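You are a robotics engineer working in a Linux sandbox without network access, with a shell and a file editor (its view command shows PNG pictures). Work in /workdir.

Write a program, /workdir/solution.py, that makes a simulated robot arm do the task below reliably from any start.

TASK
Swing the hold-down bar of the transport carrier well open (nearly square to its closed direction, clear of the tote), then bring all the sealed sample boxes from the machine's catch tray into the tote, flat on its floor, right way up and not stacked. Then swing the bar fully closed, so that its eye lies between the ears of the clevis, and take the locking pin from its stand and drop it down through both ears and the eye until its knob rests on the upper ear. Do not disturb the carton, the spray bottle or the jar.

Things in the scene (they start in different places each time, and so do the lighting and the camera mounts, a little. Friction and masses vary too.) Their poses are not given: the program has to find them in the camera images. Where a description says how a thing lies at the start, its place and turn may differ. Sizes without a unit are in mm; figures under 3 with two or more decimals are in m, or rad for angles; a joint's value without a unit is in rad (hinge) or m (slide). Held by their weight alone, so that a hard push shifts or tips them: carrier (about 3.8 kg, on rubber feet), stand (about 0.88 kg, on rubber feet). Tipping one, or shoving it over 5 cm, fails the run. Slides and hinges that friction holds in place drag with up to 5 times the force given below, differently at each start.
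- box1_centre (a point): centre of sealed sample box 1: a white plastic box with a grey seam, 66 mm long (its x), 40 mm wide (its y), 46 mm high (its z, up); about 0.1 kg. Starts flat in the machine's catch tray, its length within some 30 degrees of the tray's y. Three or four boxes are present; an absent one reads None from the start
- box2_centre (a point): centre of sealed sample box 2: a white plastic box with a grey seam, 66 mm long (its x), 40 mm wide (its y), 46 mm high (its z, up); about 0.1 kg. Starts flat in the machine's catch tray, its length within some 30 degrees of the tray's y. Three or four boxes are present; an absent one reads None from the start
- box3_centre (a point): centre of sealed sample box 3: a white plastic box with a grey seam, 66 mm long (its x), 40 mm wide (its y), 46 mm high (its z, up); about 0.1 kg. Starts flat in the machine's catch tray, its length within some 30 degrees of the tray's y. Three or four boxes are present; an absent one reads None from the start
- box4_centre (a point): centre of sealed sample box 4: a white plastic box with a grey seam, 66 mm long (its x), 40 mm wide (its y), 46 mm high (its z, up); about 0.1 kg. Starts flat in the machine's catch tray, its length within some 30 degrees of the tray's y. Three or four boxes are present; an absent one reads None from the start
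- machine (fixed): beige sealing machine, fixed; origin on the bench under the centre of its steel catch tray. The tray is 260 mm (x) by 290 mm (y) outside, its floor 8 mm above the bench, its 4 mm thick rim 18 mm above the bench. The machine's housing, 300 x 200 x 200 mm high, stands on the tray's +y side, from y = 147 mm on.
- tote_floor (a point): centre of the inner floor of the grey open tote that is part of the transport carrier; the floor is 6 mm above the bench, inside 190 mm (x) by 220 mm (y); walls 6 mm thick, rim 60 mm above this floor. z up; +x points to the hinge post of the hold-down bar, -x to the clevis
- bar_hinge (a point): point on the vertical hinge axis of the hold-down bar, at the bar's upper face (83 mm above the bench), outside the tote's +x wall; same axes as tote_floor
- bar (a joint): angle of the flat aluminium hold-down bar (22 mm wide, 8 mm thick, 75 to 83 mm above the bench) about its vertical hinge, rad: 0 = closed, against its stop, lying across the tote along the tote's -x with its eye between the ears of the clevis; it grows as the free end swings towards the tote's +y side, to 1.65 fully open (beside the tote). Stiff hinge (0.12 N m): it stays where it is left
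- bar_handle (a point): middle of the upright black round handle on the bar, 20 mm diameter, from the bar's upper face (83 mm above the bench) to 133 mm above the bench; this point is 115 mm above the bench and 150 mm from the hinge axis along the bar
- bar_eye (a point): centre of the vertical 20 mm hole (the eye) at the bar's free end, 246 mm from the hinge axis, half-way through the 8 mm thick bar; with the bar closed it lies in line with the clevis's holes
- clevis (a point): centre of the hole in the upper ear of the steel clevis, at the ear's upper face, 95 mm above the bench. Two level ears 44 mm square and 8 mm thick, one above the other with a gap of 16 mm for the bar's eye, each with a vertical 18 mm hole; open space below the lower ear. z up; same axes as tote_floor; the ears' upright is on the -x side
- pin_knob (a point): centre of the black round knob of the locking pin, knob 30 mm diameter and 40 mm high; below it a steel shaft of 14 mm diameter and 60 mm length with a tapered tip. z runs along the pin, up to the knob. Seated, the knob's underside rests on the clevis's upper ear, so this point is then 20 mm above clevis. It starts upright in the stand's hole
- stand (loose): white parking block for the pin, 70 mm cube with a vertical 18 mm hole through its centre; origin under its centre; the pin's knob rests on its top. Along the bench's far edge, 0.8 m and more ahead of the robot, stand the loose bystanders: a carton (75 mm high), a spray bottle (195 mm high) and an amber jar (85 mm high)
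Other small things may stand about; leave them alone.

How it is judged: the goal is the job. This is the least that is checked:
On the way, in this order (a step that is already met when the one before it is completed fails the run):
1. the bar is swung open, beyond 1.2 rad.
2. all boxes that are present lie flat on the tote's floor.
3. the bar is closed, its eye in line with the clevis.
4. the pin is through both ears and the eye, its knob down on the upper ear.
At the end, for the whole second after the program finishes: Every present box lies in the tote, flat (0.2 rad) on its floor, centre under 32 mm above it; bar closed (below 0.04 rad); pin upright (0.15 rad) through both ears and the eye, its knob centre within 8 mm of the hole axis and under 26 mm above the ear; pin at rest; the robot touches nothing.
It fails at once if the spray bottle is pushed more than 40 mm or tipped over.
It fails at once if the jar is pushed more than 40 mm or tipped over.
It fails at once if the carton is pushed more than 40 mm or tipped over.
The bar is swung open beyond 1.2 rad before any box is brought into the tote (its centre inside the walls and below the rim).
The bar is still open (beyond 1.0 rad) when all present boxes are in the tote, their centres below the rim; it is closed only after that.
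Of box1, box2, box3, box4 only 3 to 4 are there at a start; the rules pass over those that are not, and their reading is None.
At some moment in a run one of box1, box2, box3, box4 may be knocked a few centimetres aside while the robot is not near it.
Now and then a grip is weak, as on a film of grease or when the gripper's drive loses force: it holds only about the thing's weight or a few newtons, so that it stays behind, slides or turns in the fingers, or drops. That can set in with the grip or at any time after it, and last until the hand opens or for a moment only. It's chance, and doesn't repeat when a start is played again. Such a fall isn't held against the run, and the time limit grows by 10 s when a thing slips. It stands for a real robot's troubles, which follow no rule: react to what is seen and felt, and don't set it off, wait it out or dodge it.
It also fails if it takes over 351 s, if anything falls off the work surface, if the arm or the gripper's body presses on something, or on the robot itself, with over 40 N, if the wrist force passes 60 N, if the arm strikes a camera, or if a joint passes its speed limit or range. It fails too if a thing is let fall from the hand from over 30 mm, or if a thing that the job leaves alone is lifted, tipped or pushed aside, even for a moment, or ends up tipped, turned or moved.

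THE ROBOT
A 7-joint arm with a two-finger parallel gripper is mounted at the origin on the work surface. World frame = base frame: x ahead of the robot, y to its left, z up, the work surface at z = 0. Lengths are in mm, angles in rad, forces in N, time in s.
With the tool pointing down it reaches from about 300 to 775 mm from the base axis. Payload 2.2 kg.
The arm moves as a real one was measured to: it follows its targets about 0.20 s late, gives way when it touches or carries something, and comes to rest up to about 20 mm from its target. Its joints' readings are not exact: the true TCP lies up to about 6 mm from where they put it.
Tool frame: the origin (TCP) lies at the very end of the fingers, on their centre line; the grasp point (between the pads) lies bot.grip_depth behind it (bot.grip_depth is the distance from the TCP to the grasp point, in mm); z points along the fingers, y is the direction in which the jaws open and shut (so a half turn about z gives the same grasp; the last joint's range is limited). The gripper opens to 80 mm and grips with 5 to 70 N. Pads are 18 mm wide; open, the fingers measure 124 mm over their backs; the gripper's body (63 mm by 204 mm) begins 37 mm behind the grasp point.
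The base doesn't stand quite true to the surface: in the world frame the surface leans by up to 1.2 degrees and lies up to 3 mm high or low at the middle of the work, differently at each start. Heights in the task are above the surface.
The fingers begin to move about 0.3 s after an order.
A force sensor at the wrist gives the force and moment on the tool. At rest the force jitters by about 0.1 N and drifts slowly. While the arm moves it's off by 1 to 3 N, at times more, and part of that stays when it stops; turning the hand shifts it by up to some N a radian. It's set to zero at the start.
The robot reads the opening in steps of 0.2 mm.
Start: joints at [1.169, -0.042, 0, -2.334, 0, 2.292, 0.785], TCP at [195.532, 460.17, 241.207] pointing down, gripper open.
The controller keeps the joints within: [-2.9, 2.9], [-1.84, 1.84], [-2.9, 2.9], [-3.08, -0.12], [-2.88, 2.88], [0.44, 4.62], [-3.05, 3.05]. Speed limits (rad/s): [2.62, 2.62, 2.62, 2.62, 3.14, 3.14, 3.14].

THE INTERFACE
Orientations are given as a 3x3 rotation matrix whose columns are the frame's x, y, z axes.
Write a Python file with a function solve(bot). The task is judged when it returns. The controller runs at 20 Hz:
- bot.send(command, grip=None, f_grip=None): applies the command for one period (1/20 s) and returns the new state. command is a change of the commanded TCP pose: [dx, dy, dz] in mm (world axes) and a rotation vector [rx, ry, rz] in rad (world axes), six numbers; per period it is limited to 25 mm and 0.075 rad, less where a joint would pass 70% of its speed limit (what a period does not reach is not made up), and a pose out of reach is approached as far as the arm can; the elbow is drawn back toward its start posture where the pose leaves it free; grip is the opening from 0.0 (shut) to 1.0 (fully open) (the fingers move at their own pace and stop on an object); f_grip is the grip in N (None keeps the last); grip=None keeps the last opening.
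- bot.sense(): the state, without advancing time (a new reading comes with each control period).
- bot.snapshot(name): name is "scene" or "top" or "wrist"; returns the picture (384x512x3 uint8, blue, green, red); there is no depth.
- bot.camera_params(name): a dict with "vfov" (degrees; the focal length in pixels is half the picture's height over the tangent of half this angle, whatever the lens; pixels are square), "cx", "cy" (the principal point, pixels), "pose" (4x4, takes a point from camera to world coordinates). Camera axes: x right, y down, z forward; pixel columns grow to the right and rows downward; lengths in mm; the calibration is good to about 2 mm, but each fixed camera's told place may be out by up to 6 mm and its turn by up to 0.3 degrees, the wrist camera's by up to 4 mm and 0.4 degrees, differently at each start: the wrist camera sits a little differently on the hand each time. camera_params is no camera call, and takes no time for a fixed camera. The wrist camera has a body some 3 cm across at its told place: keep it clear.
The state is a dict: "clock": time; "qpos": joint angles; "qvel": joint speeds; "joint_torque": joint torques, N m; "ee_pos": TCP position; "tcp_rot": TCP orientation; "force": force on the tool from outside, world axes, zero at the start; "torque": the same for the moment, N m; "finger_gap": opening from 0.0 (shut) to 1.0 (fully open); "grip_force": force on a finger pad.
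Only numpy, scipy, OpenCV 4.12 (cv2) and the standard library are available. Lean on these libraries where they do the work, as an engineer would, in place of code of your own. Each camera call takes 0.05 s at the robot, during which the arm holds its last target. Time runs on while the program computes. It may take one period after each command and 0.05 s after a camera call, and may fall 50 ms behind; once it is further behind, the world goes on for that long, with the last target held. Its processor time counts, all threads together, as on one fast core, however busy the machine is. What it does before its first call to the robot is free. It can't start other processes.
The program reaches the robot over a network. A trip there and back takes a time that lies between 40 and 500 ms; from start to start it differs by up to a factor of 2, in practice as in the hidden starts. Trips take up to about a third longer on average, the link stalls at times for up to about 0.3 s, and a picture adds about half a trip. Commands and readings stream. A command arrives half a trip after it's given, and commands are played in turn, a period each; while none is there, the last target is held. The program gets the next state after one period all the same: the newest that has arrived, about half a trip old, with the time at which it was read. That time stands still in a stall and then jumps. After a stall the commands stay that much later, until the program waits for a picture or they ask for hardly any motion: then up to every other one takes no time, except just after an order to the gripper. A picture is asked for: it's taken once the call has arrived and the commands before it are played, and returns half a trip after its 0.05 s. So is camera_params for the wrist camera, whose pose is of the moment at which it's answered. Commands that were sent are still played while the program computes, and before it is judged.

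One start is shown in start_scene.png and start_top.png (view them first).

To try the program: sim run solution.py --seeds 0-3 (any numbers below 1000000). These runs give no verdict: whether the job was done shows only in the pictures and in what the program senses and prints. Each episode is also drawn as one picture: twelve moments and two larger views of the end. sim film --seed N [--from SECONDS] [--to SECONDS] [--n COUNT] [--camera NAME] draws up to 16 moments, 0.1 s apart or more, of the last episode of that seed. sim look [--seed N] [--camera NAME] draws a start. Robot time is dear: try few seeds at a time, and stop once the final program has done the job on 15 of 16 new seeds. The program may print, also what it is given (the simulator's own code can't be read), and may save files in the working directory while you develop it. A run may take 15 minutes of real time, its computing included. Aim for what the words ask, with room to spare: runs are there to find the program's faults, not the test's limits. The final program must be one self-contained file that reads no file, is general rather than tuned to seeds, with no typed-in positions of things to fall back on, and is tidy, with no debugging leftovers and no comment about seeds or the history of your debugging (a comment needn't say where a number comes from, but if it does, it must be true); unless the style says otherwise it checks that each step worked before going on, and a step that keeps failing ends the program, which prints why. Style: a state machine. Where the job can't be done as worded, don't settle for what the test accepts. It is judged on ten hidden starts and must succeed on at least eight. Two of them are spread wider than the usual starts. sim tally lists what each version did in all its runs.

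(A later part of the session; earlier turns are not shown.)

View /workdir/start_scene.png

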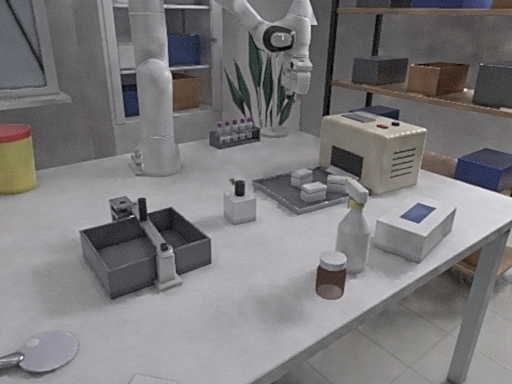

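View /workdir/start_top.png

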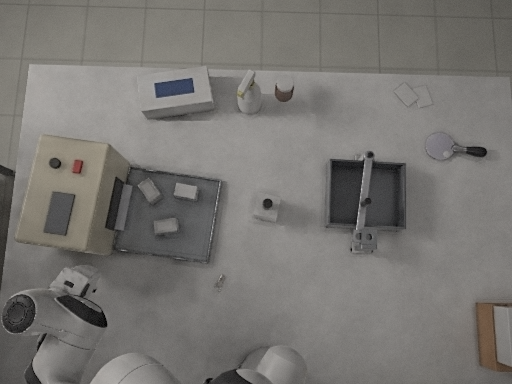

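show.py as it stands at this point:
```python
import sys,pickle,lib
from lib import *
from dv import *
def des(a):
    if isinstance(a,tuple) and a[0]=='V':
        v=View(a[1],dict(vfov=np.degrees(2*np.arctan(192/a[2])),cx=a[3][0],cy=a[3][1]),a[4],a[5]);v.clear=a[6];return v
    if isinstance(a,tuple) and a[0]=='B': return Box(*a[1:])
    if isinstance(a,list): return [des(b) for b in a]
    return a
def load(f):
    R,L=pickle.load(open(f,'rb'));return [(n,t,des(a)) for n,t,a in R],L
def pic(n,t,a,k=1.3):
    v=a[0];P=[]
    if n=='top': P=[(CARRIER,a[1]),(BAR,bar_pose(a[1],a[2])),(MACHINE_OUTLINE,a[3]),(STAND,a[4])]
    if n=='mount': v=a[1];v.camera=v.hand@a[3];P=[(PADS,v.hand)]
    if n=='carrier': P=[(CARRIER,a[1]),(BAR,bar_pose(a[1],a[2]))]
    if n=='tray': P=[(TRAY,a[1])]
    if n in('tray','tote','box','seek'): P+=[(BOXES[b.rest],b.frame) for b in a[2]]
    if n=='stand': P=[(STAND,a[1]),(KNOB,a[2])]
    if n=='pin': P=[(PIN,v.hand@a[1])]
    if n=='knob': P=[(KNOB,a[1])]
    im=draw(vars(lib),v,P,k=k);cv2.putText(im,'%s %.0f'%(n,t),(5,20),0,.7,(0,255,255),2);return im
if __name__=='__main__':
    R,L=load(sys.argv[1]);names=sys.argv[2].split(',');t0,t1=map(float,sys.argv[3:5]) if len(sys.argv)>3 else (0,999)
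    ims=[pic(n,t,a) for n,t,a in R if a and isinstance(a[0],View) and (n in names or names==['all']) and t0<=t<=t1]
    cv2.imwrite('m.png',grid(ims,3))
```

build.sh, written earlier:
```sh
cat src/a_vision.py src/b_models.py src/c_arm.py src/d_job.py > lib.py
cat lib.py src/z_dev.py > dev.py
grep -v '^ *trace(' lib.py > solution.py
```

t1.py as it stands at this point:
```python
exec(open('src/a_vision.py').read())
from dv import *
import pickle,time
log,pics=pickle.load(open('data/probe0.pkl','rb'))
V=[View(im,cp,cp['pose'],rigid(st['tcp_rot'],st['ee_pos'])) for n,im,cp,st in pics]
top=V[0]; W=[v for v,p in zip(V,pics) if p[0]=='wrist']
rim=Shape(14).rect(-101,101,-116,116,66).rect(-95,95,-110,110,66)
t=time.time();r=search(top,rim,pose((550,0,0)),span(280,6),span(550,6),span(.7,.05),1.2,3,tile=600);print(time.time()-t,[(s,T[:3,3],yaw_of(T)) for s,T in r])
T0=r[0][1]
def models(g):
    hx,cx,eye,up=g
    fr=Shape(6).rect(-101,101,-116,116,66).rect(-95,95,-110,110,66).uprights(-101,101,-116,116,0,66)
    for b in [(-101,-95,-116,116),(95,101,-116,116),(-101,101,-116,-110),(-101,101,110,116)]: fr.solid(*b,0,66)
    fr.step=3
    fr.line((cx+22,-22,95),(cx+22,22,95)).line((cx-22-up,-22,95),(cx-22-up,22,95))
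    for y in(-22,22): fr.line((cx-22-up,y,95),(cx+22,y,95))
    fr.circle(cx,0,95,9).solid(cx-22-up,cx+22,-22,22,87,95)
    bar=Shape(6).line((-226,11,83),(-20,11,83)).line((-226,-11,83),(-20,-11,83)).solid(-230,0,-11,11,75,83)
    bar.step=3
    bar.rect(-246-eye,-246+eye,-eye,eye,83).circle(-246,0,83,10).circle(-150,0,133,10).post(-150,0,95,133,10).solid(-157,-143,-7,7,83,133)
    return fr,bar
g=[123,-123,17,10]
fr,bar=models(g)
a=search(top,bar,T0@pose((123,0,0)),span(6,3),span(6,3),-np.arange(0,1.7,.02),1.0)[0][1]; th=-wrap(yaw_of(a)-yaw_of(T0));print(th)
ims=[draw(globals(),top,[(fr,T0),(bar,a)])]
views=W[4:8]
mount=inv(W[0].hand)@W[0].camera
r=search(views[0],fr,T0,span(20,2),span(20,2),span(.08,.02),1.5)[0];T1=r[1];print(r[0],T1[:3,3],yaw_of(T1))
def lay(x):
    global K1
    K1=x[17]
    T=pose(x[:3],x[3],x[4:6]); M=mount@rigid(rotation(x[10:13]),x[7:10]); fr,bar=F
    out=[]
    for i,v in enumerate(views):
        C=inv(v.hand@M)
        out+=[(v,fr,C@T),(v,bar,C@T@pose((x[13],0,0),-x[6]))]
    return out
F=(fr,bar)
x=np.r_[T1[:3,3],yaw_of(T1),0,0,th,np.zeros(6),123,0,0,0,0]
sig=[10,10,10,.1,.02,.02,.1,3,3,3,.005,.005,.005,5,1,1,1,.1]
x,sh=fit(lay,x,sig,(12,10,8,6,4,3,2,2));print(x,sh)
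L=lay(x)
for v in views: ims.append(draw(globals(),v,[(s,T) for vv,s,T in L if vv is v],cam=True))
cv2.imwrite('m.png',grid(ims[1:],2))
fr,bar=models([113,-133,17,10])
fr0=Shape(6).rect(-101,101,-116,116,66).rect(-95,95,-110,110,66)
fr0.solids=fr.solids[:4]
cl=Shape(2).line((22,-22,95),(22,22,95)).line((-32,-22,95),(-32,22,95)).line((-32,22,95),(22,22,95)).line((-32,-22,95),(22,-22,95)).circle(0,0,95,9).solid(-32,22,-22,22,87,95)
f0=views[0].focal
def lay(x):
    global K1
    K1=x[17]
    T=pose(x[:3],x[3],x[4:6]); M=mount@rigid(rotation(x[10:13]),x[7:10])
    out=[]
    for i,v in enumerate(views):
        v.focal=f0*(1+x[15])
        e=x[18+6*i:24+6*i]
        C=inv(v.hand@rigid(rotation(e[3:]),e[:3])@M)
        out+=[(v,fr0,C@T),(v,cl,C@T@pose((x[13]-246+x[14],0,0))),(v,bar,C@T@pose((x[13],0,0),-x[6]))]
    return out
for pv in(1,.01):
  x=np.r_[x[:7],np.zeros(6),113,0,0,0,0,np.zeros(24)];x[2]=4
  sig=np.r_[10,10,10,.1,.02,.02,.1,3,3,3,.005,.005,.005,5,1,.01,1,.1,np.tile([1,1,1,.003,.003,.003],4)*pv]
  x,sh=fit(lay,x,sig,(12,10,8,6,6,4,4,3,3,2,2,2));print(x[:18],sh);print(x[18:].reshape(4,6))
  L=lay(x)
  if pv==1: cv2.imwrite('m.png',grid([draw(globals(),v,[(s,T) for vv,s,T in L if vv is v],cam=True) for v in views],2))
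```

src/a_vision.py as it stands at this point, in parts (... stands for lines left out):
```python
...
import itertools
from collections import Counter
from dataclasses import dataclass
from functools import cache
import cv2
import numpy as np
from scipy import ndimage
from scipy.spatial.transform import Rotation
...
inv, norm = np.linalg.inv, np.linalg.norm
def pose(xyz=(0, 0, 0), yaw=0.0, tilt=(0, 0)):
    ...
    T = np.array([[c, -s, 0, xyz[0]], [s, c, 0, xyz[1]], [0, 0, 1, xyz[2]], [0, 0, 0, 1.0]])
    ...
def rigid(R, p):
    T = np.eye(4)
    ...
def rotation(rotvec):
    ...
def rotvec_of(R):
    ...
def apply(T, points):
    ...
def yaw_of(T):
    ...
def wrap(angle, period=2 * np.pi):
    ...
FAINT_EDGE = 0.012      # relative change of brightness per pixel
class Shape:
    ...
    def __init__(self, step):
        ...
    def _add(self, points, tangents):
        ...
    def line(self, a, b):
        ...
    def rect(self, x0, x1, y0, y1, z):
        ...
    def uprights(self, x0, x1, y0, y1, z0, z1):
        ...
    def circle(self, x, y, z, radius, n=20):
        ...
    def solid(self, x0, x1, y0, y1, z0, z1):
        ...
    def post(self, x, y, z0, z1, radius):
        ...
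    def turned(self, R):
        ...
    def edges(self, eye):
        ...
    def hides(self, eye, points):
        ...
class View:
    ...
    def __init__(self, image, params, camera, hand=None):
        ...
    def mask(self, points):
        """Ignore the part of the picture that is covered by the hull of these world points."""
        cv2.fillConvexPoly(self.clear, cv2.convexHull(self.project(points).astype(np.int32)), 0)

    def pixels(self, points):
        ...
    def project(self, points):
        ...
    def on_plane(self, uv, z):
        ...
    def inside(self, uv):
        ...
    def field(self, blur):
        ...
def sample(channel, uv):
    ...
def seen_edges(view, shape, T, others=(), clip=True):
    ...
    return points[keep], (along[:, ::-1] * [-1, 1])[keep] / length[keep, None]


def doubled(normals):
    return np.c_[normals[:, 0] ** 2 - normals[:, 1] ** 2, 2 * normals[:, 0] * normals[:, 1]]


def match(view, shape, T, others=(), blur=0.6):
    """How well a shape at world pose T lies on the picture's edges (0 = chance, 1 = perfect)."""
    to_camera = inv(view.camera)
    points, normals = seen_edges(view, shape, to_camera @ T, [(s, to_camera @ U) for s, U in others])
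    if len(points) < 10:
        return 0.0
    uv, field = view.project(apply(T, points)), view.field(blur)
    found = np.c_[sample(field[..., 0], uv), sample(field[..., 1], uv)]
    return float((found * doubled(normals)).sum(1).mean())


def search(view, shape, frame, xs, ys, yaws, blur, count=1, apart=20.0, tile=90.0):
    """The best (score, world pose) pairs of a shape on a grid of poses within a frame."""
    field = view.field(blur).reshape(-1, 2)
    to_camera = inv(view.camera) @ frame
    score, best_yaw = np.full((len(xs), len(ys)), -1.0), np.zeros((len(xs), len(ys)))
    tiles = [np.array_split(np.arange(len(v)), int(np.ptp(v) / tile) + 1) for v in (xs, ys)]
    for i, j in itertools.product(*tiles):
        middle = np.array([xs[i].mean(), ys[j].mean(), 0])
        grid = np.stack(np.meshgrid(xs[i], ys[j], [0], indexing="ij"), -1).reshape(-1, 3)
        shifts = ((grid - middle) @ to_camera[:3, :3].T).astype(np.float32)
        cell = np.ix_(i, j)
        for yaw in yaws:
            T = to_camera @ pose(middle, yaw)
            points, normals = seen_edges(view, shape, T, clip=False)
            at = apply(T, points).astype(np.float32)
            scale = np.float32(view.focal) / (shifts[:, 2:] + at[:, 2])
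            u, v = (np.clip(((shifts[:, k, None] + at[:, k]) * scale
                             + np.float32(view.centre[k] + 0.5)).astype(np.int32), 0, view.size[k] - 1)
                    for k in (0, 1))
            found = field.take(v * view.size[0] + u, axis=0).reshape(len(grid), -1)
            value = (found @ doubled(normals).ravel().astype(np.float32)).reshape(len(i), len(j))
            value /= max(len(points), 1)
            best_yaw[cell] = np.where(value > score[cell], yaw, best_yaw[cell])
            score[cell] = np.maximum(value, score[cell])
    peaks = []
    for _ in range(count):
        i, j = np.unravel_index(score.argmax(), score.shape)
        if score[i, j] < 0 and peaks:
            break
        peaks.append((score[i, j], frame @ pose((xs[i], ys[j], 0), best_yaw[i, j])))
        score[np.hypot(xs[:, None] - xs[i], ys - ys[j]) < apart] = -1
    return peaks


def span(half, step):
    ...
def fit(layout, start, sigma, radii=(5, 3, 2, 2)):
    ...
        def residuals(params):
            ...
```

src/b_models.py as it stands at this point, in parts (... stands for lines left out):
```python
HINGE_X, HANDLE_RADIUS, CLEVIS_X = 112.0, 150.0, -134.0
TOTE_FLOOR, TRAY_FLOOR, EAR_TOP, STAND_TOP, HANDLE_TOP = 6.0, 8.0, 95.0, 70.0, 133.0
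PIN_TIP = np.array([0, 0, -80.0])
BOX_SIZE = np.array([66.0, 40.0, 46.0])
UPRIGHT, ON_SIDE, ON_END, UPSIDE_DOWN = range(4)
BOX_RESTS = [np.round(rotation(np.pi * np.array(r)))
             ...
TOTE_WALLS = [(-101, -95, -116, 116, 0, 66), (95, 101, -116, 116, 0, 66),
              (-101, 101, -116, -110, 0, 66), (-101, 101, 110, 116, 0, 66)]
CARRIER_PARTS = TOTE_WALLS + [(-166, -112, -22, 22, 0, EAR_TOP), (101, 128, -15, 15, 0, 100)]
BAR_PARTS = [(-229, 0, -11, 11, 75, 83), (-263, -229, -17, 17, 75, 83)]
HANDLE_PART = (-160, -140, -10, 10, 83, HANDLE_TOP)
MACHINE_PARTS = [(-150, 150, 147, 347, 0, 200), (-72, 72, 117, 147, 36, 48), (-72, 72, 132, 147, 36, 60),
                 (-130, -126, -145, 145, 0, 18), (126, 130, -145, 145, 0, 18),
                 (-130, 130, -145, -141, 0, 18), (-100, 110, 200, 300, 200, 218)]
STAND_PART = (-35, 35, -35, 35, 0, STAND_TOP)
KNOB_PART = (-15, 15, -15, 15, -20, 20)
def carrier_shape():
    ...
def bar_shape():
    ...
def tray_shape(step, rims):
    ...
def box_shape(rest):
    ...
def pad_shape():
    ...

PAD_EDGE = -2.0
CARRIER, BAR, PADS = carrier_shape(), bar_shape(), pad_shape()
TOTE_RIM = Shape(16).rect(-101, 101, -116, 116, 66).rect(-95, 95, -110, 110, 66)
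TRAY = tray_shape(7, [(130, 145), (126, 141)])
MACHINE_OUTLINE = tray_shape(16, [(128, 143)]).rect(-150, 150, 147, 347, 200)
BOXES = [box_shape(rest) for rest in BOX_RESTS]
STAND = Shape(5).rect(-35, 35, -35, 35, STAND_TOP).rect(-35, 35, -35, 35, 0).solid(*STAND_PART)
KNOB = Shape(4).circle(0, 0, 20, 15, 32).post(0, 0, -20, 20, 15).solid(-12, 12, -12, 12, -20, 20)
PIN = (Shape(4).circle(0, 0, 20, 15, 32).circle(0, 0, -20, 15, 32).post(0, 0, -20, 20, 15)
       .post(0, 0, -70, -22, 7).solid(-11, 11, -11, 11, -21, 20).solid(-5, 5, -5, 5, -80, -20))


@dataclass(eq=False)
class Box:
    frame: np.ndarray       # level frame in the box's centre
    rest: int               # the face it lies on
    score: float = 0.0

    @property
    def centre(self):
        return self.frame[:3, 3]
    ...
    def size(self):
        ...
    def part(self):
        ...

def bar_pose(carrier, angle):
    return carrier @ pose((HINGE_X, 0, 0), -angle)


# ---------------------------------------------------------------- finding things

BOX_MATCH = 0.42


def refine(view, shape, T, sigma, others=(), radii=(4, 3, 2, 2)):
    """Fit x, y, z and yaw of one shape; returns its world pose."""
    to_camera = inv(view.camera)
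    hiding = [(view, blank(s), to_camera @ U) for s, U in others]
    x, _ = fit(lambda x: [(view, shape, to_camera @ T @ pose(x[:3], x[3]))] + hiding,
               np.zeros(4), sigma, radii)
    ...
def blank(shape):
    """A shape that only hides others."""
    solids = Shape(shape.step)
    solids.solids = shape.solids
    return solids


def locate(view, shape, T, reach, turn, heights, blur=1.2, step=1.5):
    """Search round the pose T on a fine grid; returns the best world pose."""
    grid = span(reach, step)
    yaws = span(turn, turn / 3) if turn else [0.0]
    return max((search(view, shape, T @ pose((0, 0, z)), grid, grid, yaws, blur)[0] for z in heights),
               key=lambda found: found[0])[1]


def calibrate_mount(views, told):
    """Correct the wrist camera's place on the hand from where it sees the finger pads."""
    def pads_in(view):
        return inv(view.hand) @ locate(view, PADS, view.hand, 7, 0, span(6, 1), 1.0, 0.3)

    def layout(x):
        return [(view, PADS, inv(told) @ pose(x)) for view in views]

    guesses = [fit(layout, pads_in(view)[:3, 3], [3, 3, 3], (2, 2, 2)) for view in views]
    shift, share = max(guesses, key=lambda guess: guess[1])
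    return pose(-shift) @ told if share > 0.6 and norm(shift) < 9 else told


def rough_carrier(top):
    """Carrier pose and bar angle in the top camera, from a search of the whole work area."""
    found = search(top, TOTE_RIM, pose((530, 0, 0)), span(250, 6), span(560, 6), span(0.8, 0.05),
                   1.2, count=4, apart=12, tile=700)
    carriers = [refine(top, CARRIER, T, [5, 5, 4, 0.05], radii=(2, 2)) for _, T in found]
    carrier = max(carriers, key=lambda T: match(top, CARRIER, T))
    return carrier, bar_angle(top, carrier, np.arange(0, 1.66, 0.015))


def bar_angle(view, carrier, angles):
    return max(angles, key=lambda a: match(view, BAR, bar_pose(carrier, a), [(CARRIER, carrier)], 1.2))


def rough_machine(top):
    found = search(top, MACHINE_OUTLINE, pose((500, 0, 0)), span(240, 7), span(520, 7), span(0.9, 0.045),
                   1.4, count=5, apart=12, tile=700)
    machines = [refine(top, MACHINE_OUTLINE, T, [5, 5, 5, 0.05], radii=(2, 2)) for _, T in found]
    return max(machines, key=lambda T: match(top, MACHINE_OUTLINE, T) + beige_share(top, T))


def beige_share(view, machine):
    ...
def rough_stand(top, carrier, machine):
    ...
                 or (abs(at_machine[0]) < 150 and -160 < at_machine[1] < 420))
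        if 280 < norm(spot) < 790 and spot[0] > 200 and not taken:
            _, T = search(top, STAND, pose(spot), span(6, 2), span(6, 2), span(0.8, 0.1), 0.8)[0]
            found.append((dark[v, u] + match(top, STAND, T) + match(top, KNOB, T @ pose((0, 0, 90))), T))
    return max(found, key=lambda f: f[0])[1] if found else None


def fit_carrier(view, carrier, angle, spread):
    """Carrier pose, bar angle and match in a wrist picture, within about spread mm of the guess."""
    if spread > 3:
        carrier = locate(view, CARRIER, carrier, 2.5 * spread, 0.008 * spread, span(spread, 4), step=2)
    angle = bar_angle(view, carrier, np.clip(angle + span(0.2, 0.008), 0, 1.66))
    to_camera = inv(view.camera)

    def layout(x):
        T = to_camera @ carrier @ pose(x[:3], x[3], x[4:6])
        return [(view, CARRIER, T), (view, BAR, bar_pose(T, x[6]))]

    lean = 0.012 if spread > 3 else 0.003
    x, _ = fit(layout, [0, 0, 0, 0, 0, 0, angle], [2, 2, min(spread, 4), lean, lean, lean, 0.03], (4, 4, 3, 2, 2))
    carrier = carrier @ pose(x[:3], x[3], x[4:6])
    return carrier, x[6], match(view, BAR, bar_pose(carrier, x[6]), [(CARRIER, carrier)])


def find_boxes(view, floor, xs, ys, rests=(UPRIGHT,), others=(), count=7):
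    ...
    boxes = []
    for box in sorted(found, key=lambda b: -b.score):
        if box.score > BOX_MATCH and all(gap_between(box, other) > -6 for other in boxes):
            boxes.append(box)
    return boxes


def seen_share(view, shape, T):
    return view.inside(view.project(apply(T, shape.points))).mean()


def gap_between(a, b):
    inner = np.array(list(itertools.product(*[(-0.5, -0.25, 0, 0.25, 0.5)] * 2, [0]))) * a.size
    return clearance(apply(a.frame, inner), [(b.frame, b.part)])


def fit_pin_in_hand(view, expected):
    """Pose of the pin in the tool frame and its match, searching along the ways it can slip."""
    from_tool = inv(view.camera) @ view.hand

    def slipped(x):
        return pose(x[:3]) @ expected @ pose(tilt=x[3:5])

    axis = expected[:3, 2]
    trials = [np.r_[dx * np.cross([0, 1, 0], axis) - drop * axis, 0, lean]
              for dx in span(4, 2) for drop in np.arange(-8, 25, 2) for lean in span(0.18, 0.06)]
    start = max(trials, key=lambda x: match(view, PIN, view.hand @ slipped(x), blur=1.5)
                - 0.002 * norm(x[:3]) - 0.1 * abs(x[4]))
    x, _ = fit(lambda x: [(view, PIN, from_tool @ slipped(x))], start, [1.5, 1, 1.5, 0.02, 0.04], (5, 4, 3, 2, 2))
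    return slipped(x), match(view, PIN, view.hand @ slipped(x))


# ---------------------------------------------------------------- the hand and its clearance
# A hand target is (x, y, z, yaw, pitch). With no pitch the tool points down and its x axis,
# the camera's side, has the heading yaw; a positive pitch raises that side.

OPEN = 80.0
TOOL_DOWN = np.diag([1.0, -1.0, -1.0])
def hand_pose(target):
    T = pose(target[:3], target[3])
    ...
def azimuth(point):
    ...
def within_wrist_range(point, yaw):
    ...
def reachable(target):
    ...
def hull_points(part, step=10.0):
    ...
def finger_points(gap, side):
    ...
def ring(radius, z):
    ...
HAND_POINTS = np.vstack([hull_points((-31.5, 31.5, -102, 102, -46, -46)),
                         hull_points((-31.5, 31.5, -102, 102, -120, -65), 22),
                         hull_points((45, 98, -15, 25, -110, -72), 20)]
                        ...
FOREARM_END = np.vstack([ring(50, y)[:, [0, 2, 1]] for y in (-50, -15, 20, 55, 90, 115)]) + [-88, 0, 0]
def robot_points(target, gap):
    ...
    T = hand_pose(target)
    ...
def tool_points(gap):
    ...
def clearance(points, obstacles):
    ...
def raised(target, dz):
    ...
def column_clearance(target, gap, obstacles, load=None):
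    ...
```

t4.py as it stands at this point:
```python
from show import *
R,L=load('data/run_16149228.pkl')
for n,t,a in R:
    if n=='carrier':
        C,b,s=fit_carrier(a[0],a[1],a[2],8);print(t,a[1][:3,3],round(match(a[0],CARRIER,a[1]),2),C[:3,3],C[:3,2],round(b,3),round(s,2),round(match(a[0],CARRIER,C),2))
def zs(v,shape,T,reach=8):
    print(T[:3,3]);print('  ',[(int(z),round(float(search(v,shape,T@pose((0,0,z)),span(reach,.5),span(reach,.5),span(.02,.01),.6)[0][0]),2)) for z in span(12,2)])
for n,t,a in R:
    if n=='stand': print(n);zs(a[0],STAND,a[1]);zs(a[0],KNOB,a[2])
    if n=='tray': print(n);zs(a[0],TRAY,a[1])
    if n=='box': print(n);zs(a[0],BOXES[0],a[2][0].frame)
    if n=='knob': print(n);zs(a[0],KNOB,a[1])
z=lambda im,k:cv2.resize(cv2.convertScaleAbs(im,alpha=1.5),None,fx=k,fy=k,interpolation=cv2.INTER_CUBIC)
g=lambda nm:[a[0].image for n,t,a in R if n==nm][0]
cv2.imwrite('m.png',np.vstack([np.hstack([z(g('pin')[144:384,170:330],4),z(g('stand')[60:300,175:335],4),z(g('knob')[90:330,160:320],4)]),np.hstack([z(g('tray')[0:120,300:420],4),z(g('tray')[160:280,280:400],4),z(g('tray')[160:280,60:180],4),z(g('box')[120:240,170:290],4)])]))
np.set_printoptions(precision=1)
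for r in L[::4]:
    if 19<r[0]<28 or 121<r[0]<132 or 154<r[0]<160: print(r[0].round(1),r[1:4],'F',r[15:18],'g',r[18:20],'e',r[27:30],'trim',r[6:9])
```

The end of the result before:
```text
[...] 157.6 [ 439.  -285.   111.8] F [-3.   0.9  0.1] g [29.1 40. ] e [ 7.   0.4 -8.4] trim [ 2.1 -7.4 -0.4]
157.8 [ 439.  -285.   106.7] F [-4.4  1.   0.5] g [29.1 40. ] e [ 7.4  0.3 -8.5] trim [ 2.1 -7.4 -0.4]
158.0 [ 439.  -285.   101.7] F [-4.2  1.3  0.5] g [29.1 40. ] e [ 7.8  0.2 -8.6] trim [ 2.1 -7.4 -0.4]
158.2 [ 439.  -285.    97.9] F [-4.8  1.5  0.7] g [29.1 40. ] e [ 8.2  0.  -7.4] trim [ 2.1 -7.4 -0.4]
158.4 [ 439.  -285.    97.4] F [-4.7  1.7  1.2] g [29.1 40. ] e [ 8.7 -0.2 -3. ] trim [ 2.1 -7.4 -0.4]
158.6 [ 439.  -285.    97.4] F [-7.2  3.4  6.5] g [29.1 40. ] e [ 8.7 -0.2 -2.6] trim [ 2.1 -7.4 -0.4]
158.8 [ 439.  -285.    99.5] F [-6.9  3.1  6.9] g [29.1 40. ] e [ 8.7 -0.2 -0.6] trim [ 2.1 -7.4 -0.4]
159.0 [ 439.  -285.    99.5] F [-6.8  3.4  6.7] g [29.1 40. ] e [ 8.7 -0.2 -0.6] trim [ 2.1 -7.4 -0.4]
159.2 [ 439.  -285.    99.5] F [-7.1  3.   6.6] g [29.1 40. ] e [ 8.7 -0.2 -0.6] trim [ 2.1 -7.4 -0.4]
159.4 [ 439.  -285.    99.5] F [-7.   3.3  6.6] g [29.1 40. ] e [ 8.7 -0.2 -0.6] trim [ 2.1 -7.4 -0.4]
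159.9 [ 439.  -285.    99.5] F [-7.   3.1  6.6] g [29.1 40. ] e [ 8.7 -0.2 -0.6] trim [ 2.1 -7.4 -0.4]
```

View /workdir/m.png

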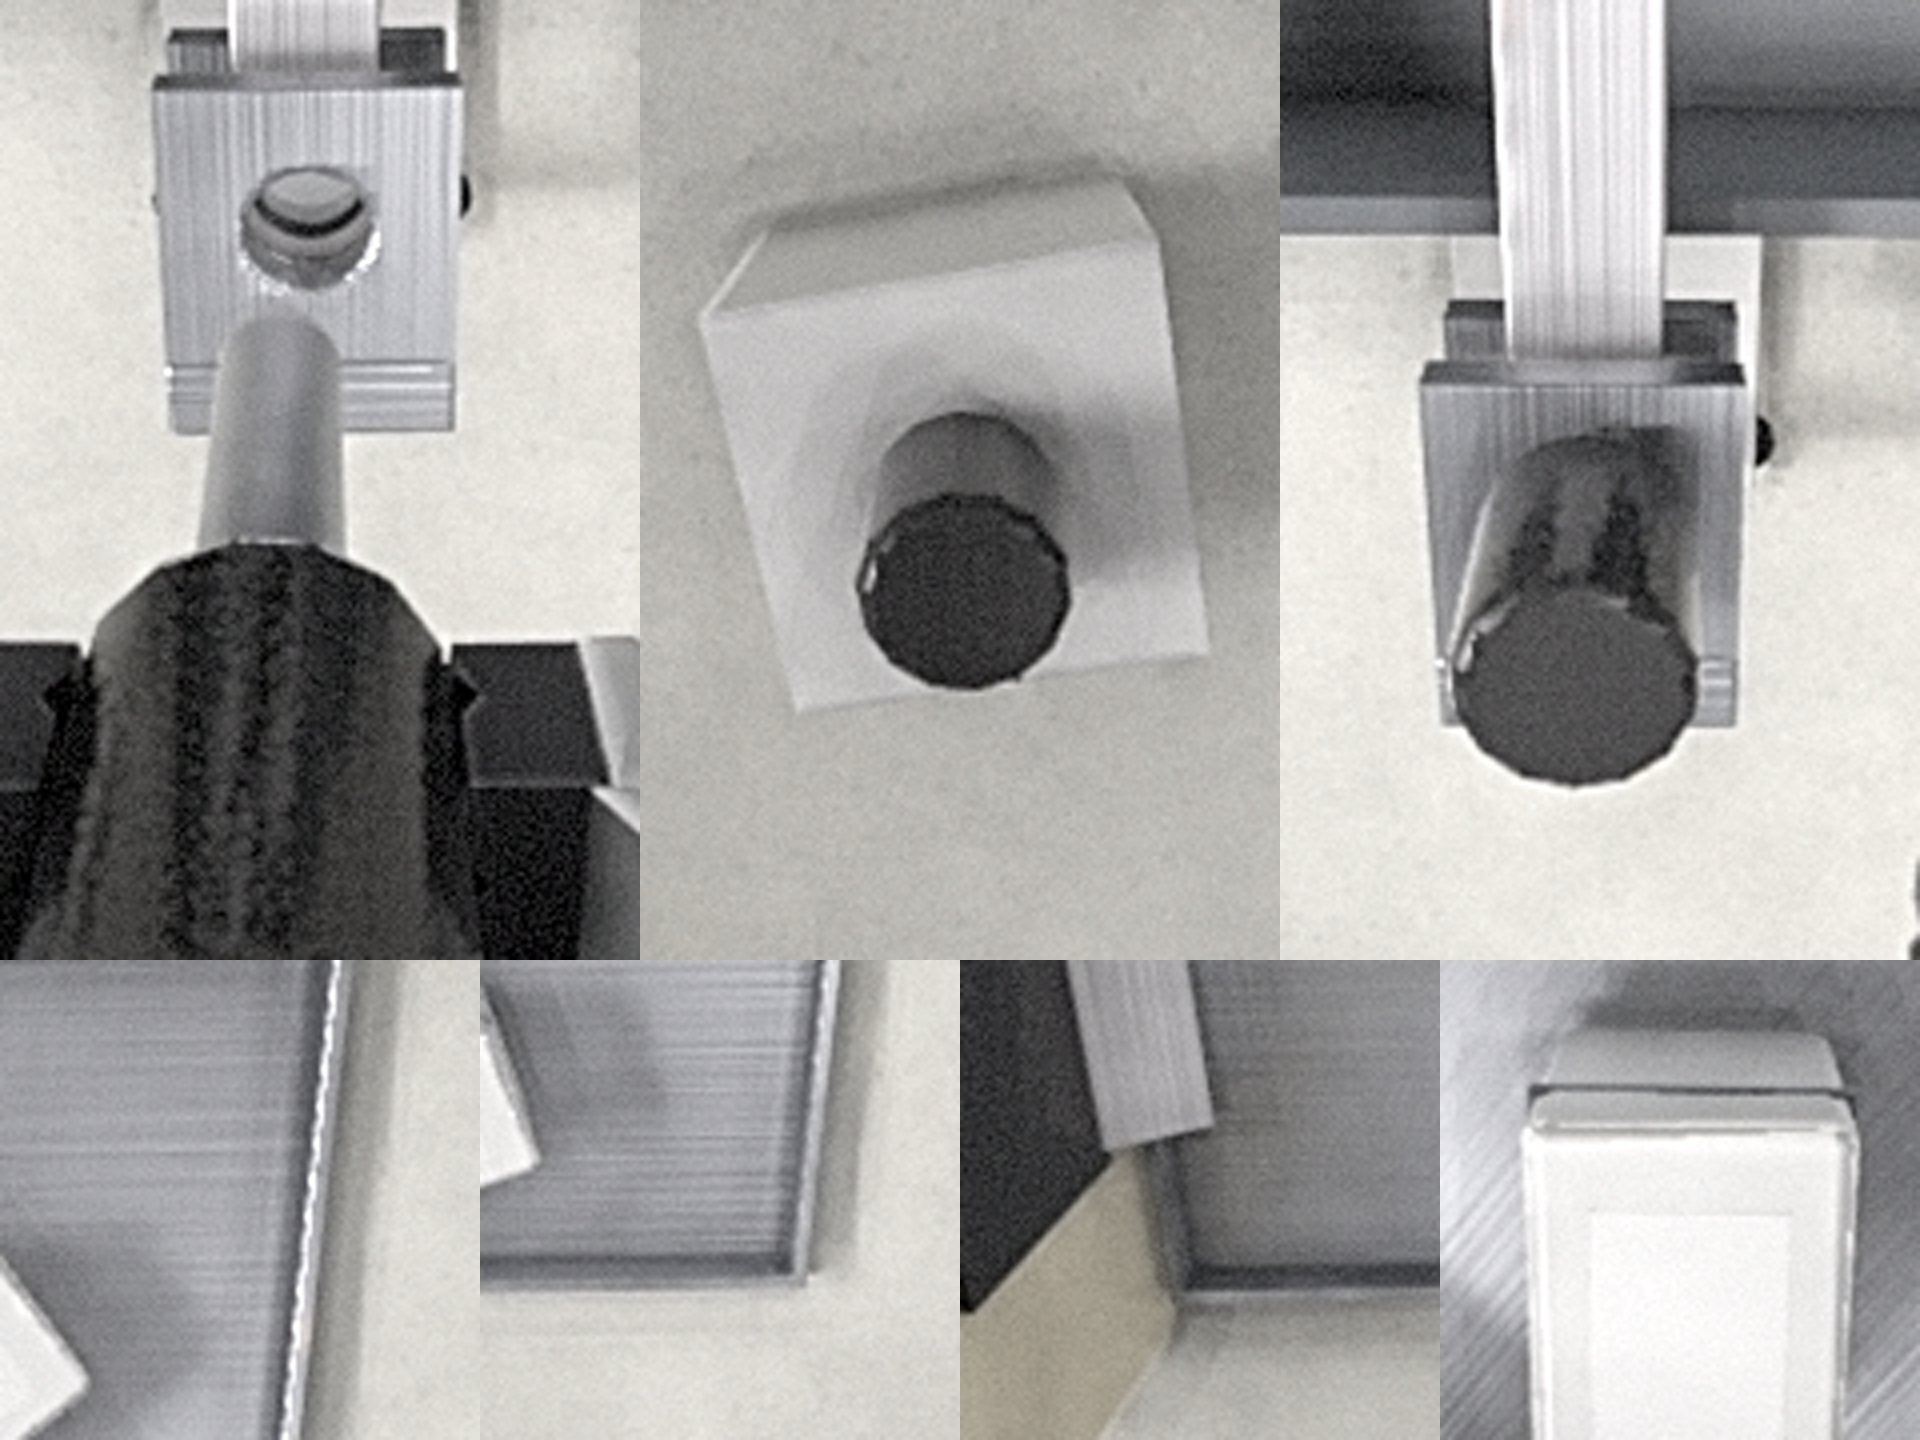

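```bash
cd /workdir; cat > ed.py <<'E'
import re
def edit(f,*pairs):
    s=open(f).read()
    for a,b in pairs:
        assert s.count(a)==1,(s.count(a),a); s=s.replace(a,b)
    open(f,'w').write(s)
def between(f,a,b,new):
    s=open(f).read();i=s.index(a);j=s.index(b,i+1) if b else len(s);open(f,'w').write(s[:i]+new+s[j:])
A,B,C,D=['src/'+x for x in('a_vision.py','b_models.py','c_arm.py','d_job.py')]
E
cat > e1.py <<'E'
from ed import *
edit(A,("        cv2.fillConvexPoly(self.clear, cv2.convexHull(self.project(points).astype(np.int32)), 0)\n",
"        cv2.fillConvexPoly(self.clear, cv2.convexHull(self.project(points).astype(np.int32)), 0)\n        self._fields.clear()\n"))
between(A,"def match(","def search(",'''def edge_support(view, shape, T, others=(), blur=0.6):
    """The seen edge points of a shape at world pose T, and how well the picture bears each out."""
    to_camera = inv(view.camera)
    points, normals = seen_edges(view, shape, to_camera @ T, [(s, to_camera @ U) for s, U in others])
    uv, field = view.project(apply(T, points)), view.field(blur)
    found = np.c_[sample(field[..., 0], uv), sample(field[..., 1], uv)]
    return points, (found * doubled(normals)).sum(1)


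def match(view, shape, T, others=(), blur=0.6):
    """How well a shape at world pose T lies on the picture's edges (0 = chance, 1 = perfect)."""
    _, support = edge_support(view, shape, T, others, blur)
    return float(support.mean()) if len(support) >= 10 else 0.0


''')
between(B,"KNOB = Shape","\n\n@dataclass",'''KNOB = (Shape(4).circle(0, 0, 19.5, 14.4, 32).circle(0, 0, -19.5, 14.4, 32).post(0, 0, -19, 19, 14.8)
        .solid(-11, 11, -11, 11, -21, 19).solid(-13.5, 13.5, -5, 5, -21, 19).solid(-5, 5, -13.5, 13.5, -21, 19))
PIN = (Shape(4).circle(0, 0, 19.5, 14.4, 32).circle(0, 0, -19.5, 14.4, 32).post(0, 0, -19, 19, 14.8)
       .post(0, 0, -70, -22, 7).circle(0, 0, -80, 4, 16)
       .solid(-11, 11, -11, 11, -21, 19).solid(-13.5, 13.5, -5, 5, -21, 19).solid(-5, 5, -13.5, 13.5, -21, 19)
       .solid(-3.6, 3.6, -3.6, 3.6, -80.5, -20))
''')
between(B,"def locate(","def calibrate_mount",'''def guesses(view, shape, T, reach, turn, heights, blur=1.2, step=1.5):
    """For each height, the best (score, world pose) on a fine grid round the pose T."""
    grid = span(reach, step)
    yaws = span(turn, turn / 3) if turn else [0.0]
    return [search(view, shape, T @ pose((0, 0, z)), grid, grid, yaws, blur)[0] for z in heights]


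def locate(view, shape, T, reach, turn, heights, others=(), step=1.5):
    """World pose of a shape near T. Parallel edges make false fits, so several heights are tried."""
    found = sorted(guesses(view, shape, T, reach, turn, heights, step=step), key=lambda f: -f[0])
    fits = [refine(view, shape, U, [2, 2, 2, 0.04], others, (3, 2)) for _, U in found[:3]]
    return max(fits, key=lambda U: match(view, shape, U, others) - 0.003 * abs(U[2, 3] - T[2, 3]))


''')
between(B,"def calibrate_mount","def rough_carrier",'''def calibrate_mount(views, told):
    """Correct the wrist camera's place on the hand from where it sees the finger pads."""
    def layout(x):
        return [(view, PADS, inv(told) @ pose(x)) for view in views]

    fits = []
    for view in views:
        _, pads = max(guesses(view, PADS, view.hand, 7, 0, span(6, 1), 1.0, 0.3), key=lambda f: f[0])
        fits.append(fit(layout, apply(inv(view.hand), pads[:3, 3]), [3, 3, 3], (2, 2, 2)))
    shift, share = max(fits, key=lambda f: f[1])
    return pose(-shift) @ told if share > 0.6 and norm(shift) < 9 else told


''')
between(B,"def bar_angle","def rough_machine",'''def bar_angle(view, carrier, angles):
    here = np.zeros(1)
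    _, bar = search(view, BAR, bar_pose(carrier, 0), here, here, -angles, 1.2)[0]
    return -yaw_of(inv(carrier) @ bar)


''')
between(B,"def fit_carrier","def seen_share",'''def fit_carrier(view, carrier, angles, rough):
    """Carrier pose, bar angle and the bar's match in a wrist picture."""
    to_camera, fits = inv(view.camera), []
    reach, turn, heights, lean = (26, 0.06, span(12, 4), 0.012) if rough else (10, 0.015, span(3, 3), 0.003)
    found = sorted(guesses(view, CARRIER, carrier, reach, turn, heights, step=2 if rough else 1),
                   key=lambda f: -f[0])
    for start in [T for _, T in found[:3]] + ([] if rough else [carrier]):
        def layout(x):
            T = to_camera @ start @ pose(x[:3], x[3], x[4:6])
            return [(view, CARRIER, T), (view, BAR, bar_pose(T, x[6]))]

        x, _ = fit(layout, [0, 0, 0, 0, 0, 0, bar_angle(view, start, angles)],
                   [2, 2, 2, 0.012, lean, lean, 0.03], (4, 3, 2, 2))
        T = start @ pose(x[:3], x[3], x[4:6])
        score = match(view, BAR, bar_pose(T, x[6]), [(CARRIER, T)])
        moved = norm(T[:3, 3] - carrier[:3, 3])
        fits.append((score + match(view, CARRIER, T) - 0.004 * moved, T, x[6], score))
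    return max(fits, key=lambda f: f[0])[1:]


def fit_stand(view, stand):
    """Poses of the stand and of the pin's knob on it."""
    lift = pose((0, 0, STAND_TOP + 20))
    _, knob = guesses(view, KNOB, stand @ lift, 26, 0, [0], step=1)[0]
    _, stand = search(view, STAND, knob @ inv(lift), span(6, 1.5), span(6, 1.5), span(0.8, 0.04), 2.0)[0]
    stand = locate(view, STAND, stand, 8, 0.03, span(12, 3), [(KNOB, knob)], step=1)
    _, knob = guesses(view, KNOB, stand @ lift, 3, 0, [0], step=0.5)[0]
    return stand, refine(view, KNOB, knob, [1, 1, 0.3, 0.001], radii=(2, 2))


def seam_darkness(view, box):
    """Near 1 if a dark line runs where the seam of the box should be, 0 or less if none does."""
    T = inv(view.camera) @ box.frame @ rigid(BOX_RESTS[box.rest], (0, 0, 0))
    points, normals = seen_edges(view, SEAM, T)
    uv = view.pixels(apply(T, points))
    wide = np.abs(((view.pixels(apply(T, points + [0, 0, 15])) - uv) * normals).sum(1)) > 3
    if wide.sum() < 5:
        return 0.0
    profile = sample(view.grey, uv[wide, None] + span(3.5, 0.5)[:, None] * normals[wide, None])
    flanks = np.minimum(profile[:, :5].max(1), profile[:, -5:].max(1))
    return float(np.clip((1 - profile[:, 5:-5].min(1) / flanks) / 0.12, -1, 1).mean())


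def box_score(view, box, others):
    """Edge match of a box, with extra weight on its two weakest sides."""
    points, support = edge_support(view, BOXES[box.rest], box.frame, others)
    scaled = points[:, :2] / box.size[:2]
    axis = np.abs(scaled).argmax(1)
    side = 2 * axis + (scaled[np.arange(len(axis)), axis] > 0)
    sides = sorted(support[side == k].sum() / max(3, (side == k).sum()) for k in range(4))
    return float(np.dot(sides, [0.35, 0.35, 0.15, 0.15]))


def find_boxes(view, floor, xs, ys, rests=(UPRIGHT,), others=(), count=6, heights=(-4, 0, 4)):
    """Boxes that lie on the plane z = 0 of the frame floor, with centres in a grid on it."""
    found = []
    for rest in rests:
        shape = BOXES[rest]
        level = floor @ pose((0, 0, Box(floor, rest).size[2] / 2))
        yaws = np.arange(0, 2 * np.pi if rest in (ON_SIDE, ON_END) else np.pi, 0.1)
        for _, T in search(view, shape, level, xs, ys, yaws, 1.5, count, 22):
            box = Box(locate(view, shape, T, 4, 0.07, heights, others, step=1), rest)
            if seen_share(view, shape, box.frame) > 0.7:
                box.score = box_score(view, box, others)
                found.append((box.score + 0.2 * seam_darkness(view, box) - REST_DOUBT[rest], box))
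    boxes = []
    for _, box in sorted(found, key=lambda f: -f[0]):
        if box.score > BOX_MATCH + REST_DOUBT[box.rest] and all(gap_between(box, b) > -6 for b in boxes):
            boxes.append(box)
    return boxes


''')
edit(B,("BOX_MATCH = 0.42\n","BOX_MATCH = 0.42\nREST_DOUBT = (0.0, 0.04, 0.06, 0.08)    # a fallen box needs that much more evidence\n"),
("STAND = Shape(5)","SEAM = Shape(4).rect(-33, 33, -20, 20, 8).solid(-33, 33, -20, 20, -23, 23)\nSTAND = Shape(5)"))
between(B,"def fit_pin_in_hand","# -----",'''def fit_pin_in_hand(view, expected):
    """Pose of the pin in the tool frame, and its match. It can slide along itself or turn on the pads."""
    from_tool, pads = inv(view.camera) @ view.hand, pose((0, 0, -9))

    def slipped(x):
        return pose((x[0], x[1], 0)) @ pads @ pose(tilt=x[3:5]) @ inv(pads) @ expected @ pose((0, 0, -x[2]))

    trials = [np.array([0, 0, drop, 0, lean]) for drop in np.arange(-10, 26, 2) for lean in span(0.42, 0.035)]
    start = max(trials, key=lambda x: match(view, PIN, view.hand @ slipped(x), blur=2.0)
                - 0.004 * abs(x[2]) - 0.4 * abs(x[4]))
    x, _ = fit(lambda x: [(view, PIN, from_tool @ slipped(x))], start, [0.3, 1, 2, 0.02, 0.015], (5, 4, 3, 2, 2))
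    return slipped(x), match(view, PIN, view.hand @ slipped(x))


''')
E
python3 e1.py; sh build.sh; cat > t4.py <<'E'
from show import *
import time
R,L=load('data/run_16149228.pkl')
C=None;ims=[]
for n,t,a in R:
    t0=time.process_time()
    if n=='top': C,b=a[1],a[2];St=a[4]
    if n=='carrier':
        C,b,s=fit_carrier(a[0],C,a[2]+span(.2,.008),t<12);print(t,C[:3,3],C[:3,2],round(yaw_of(C),3),round(b,3),round(s,2),round(match(a[0],CARRIER,C),2),round(time.process_time()-t0,2))
    if n=='stand':
        s,k=fit_stand(a[0],St);print(s[:3,3],k[:3,3],match(a[0],STAND,s),match(a[0],KNOB,k));ims.append(pic(n,t,[a[0],s,k],2))
    if n=='pin':
        r=L[np.argmin(abs(L[:,0]-145))];print(r[12:15])
        P,s=fit_pin_in_hand(a[0],rigid(TOOL_DOWN,[1,0,-14]));print(P,s);ims.append(pic(n,t,[a[0],P],2))
    if n in('tray','tote','box'):
        lib.BOX_MATCH=.2
        for rests in([0],range(4)):
          t0=time.process_time()
          if n=='tray': bs=find_boxes(a[0],a[1]@pose((0,0,14)),span(108,3),span(120,3),rests)
          if n=='tote': bs=find_boxes(a[0],a[1]@pose((0,0,6)),span(75,3),span(90,3),rests,[(CARRIER,a[1])])
          if n=='box': bs=find_boxes(a[0],a[1].frame@pose((0,0,-23)),span(10,2),span(10,2),rests,count=1,heights=span(8,2))
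          print('   ',n,round(time.process_time()-t0,2),[(x.rest,int(x.centre[2]),round(x.score,2),round(seam_darkness(a[0],x),2)) for x in bs])
cv2.imwrite('m.png',np.hstack(ims))
E
python3 t4.py
```

View /workdir/m.png

```text
11.75 [ 560.577 -278.442    1.586] [0.002 0.005 1.   ] 0.077 0.374 0.79 0.8 1.17
15.4583 [ 561.407 -275.346    1.198] [0.001 0.003 1.   ] 0.08 0.374 0.67 0.8 0.17
29.0583 [ 565.098 -274.27     3.252] [0.001 0.001 1.   ] 0.084 1.535 0.62 0.59 0.15
    tray 0.32 [(0, 31, 0.76, 0.92), (0, 30, 0.75, 0.0), (0, 31, 0.7, 0.0), (0, 29, 0.28, 0.02)]
    tray 1.69 [(0, 31, 0.76, 0.92), (3, 31, 0.85, 0.0), (0, 30, 0.75, 0.0), (1, 27, 0.32, 0.03)]
    box 0.06 [(0, 34, 0.66, 1.0)]
    box 0.21 [(0, 34, 0.66, 1.0)]
54.1 [ 561.961 -276.2      0.894] [-0.001  0.001  1.   ] 0.079 1.533 0.86 0.81 0.23
    tote 0.31 [(0, 29, 0.79, 0.0), (0, 34, 0.28, 0.0), (0, 34, 0.23, 0.0), (0, 26, 0.28, -0.34)]
    tote 1.49 [(3, 29, 0.93, 0.0), (1, 23, 0.44, -0.33), (0, 34, 0.28, 0.0), (0, 34, 0.23, 0.0)]
    tray 0.47 [(0, 31, 0.66, 1.0), (0, 31, 0.72, 0.0), (0, 34, 0.23, 0.0)]
    tray 2.1 [(0, 31, 0.66, 1.0), (0, 31, 0.72, 0.0), (1, 32, 0.29, 0.1), (1, 27, 0.28, -0.25), (1, 27, 0.26, -0.52)]
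    box 0.06 [(0, 35, 0.72, 1.0)]
    box 0.23 [(0, 35, 0.72, 1.0)]
84.8583 [ 562.074 -275.984    0.864] [-0.001  0.002  1.   ] 0.08 1.535 0.92 0.82 0.25
    tote 0.31 [(0, 30, 0.8, 0.0), (0, 29, 0.75, 0.0), (0, 31, 0.47, 0.0), (0, 26, 0.23, -0.24)]
    tote 1.52 [(3, 30, 0.95, 0.0), (3, 30, 0.86, 0.0), (3, 35, 0.61, 0.0), (1, 26, 0.33, 0.56), (0, 26, 0.23, -0.24)]
    tray 0.46 [(0, 29, 0.72, 0.0), (0, 25, 0.26, 0.0), (0, 29, 0.24, 0.0)]
    tray 2.09 [(0, 29, 0.72, 0.0), (0, 25, 0.26, 0.0), (0, 29, 0.24, 0.0)]
    box 0.05 [(0, 36, 0.69, 0.99)]
    box 0.16 [(0, 36, 0.69, 0.99)]
114.7333 [ 562.102 -276.019    0.859] [-0.001  0.002  1.   ] 0.08 1.534 0.94 0.81 0.17
    tote 0.23 [(0, 29, 0.74, 0.94), (0, 30, 0.79, 0.0), (0, 27, 0.79, 0.0), (0, 31, 0.44, 0.0)]
    tote 1.04 [(0, 29, 0.74, 0.94), (3, 28, 0.95, 0.0), (3, 27, 0.91, 0.0), (3, 34, 0.59, 0.0)]
116.925 [ 565.382 -274.4      1.274] [-0.004 -0.001  1.   ] 0.087 1.531 0.64 0.66 0.18
133.275 [ 560.297 -276.71     0.654] [0.002 0.004 1.   ] 0.08 0.003 0.74 0.72 0.24
[460.04  -24.714   2.252] [459.905 -25.06   92.122] 0.7070962615917211 0.7990182861660722
[458.381 -25.45   76.493]
[[  1.      0.      0.023   1.191]
 [ -0.     -1.      0.019   0.109]
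 [  0.023  -0.019  -1.    -18.291]
 [  0.      0.      0.      1.   ]] 0.6769285927871499
151.8333 [ 562.058 -273.374    1.17 ] [ 0.003 -0.001  1.   ] 0.082 0.002 0.85 0.73 0.15
```

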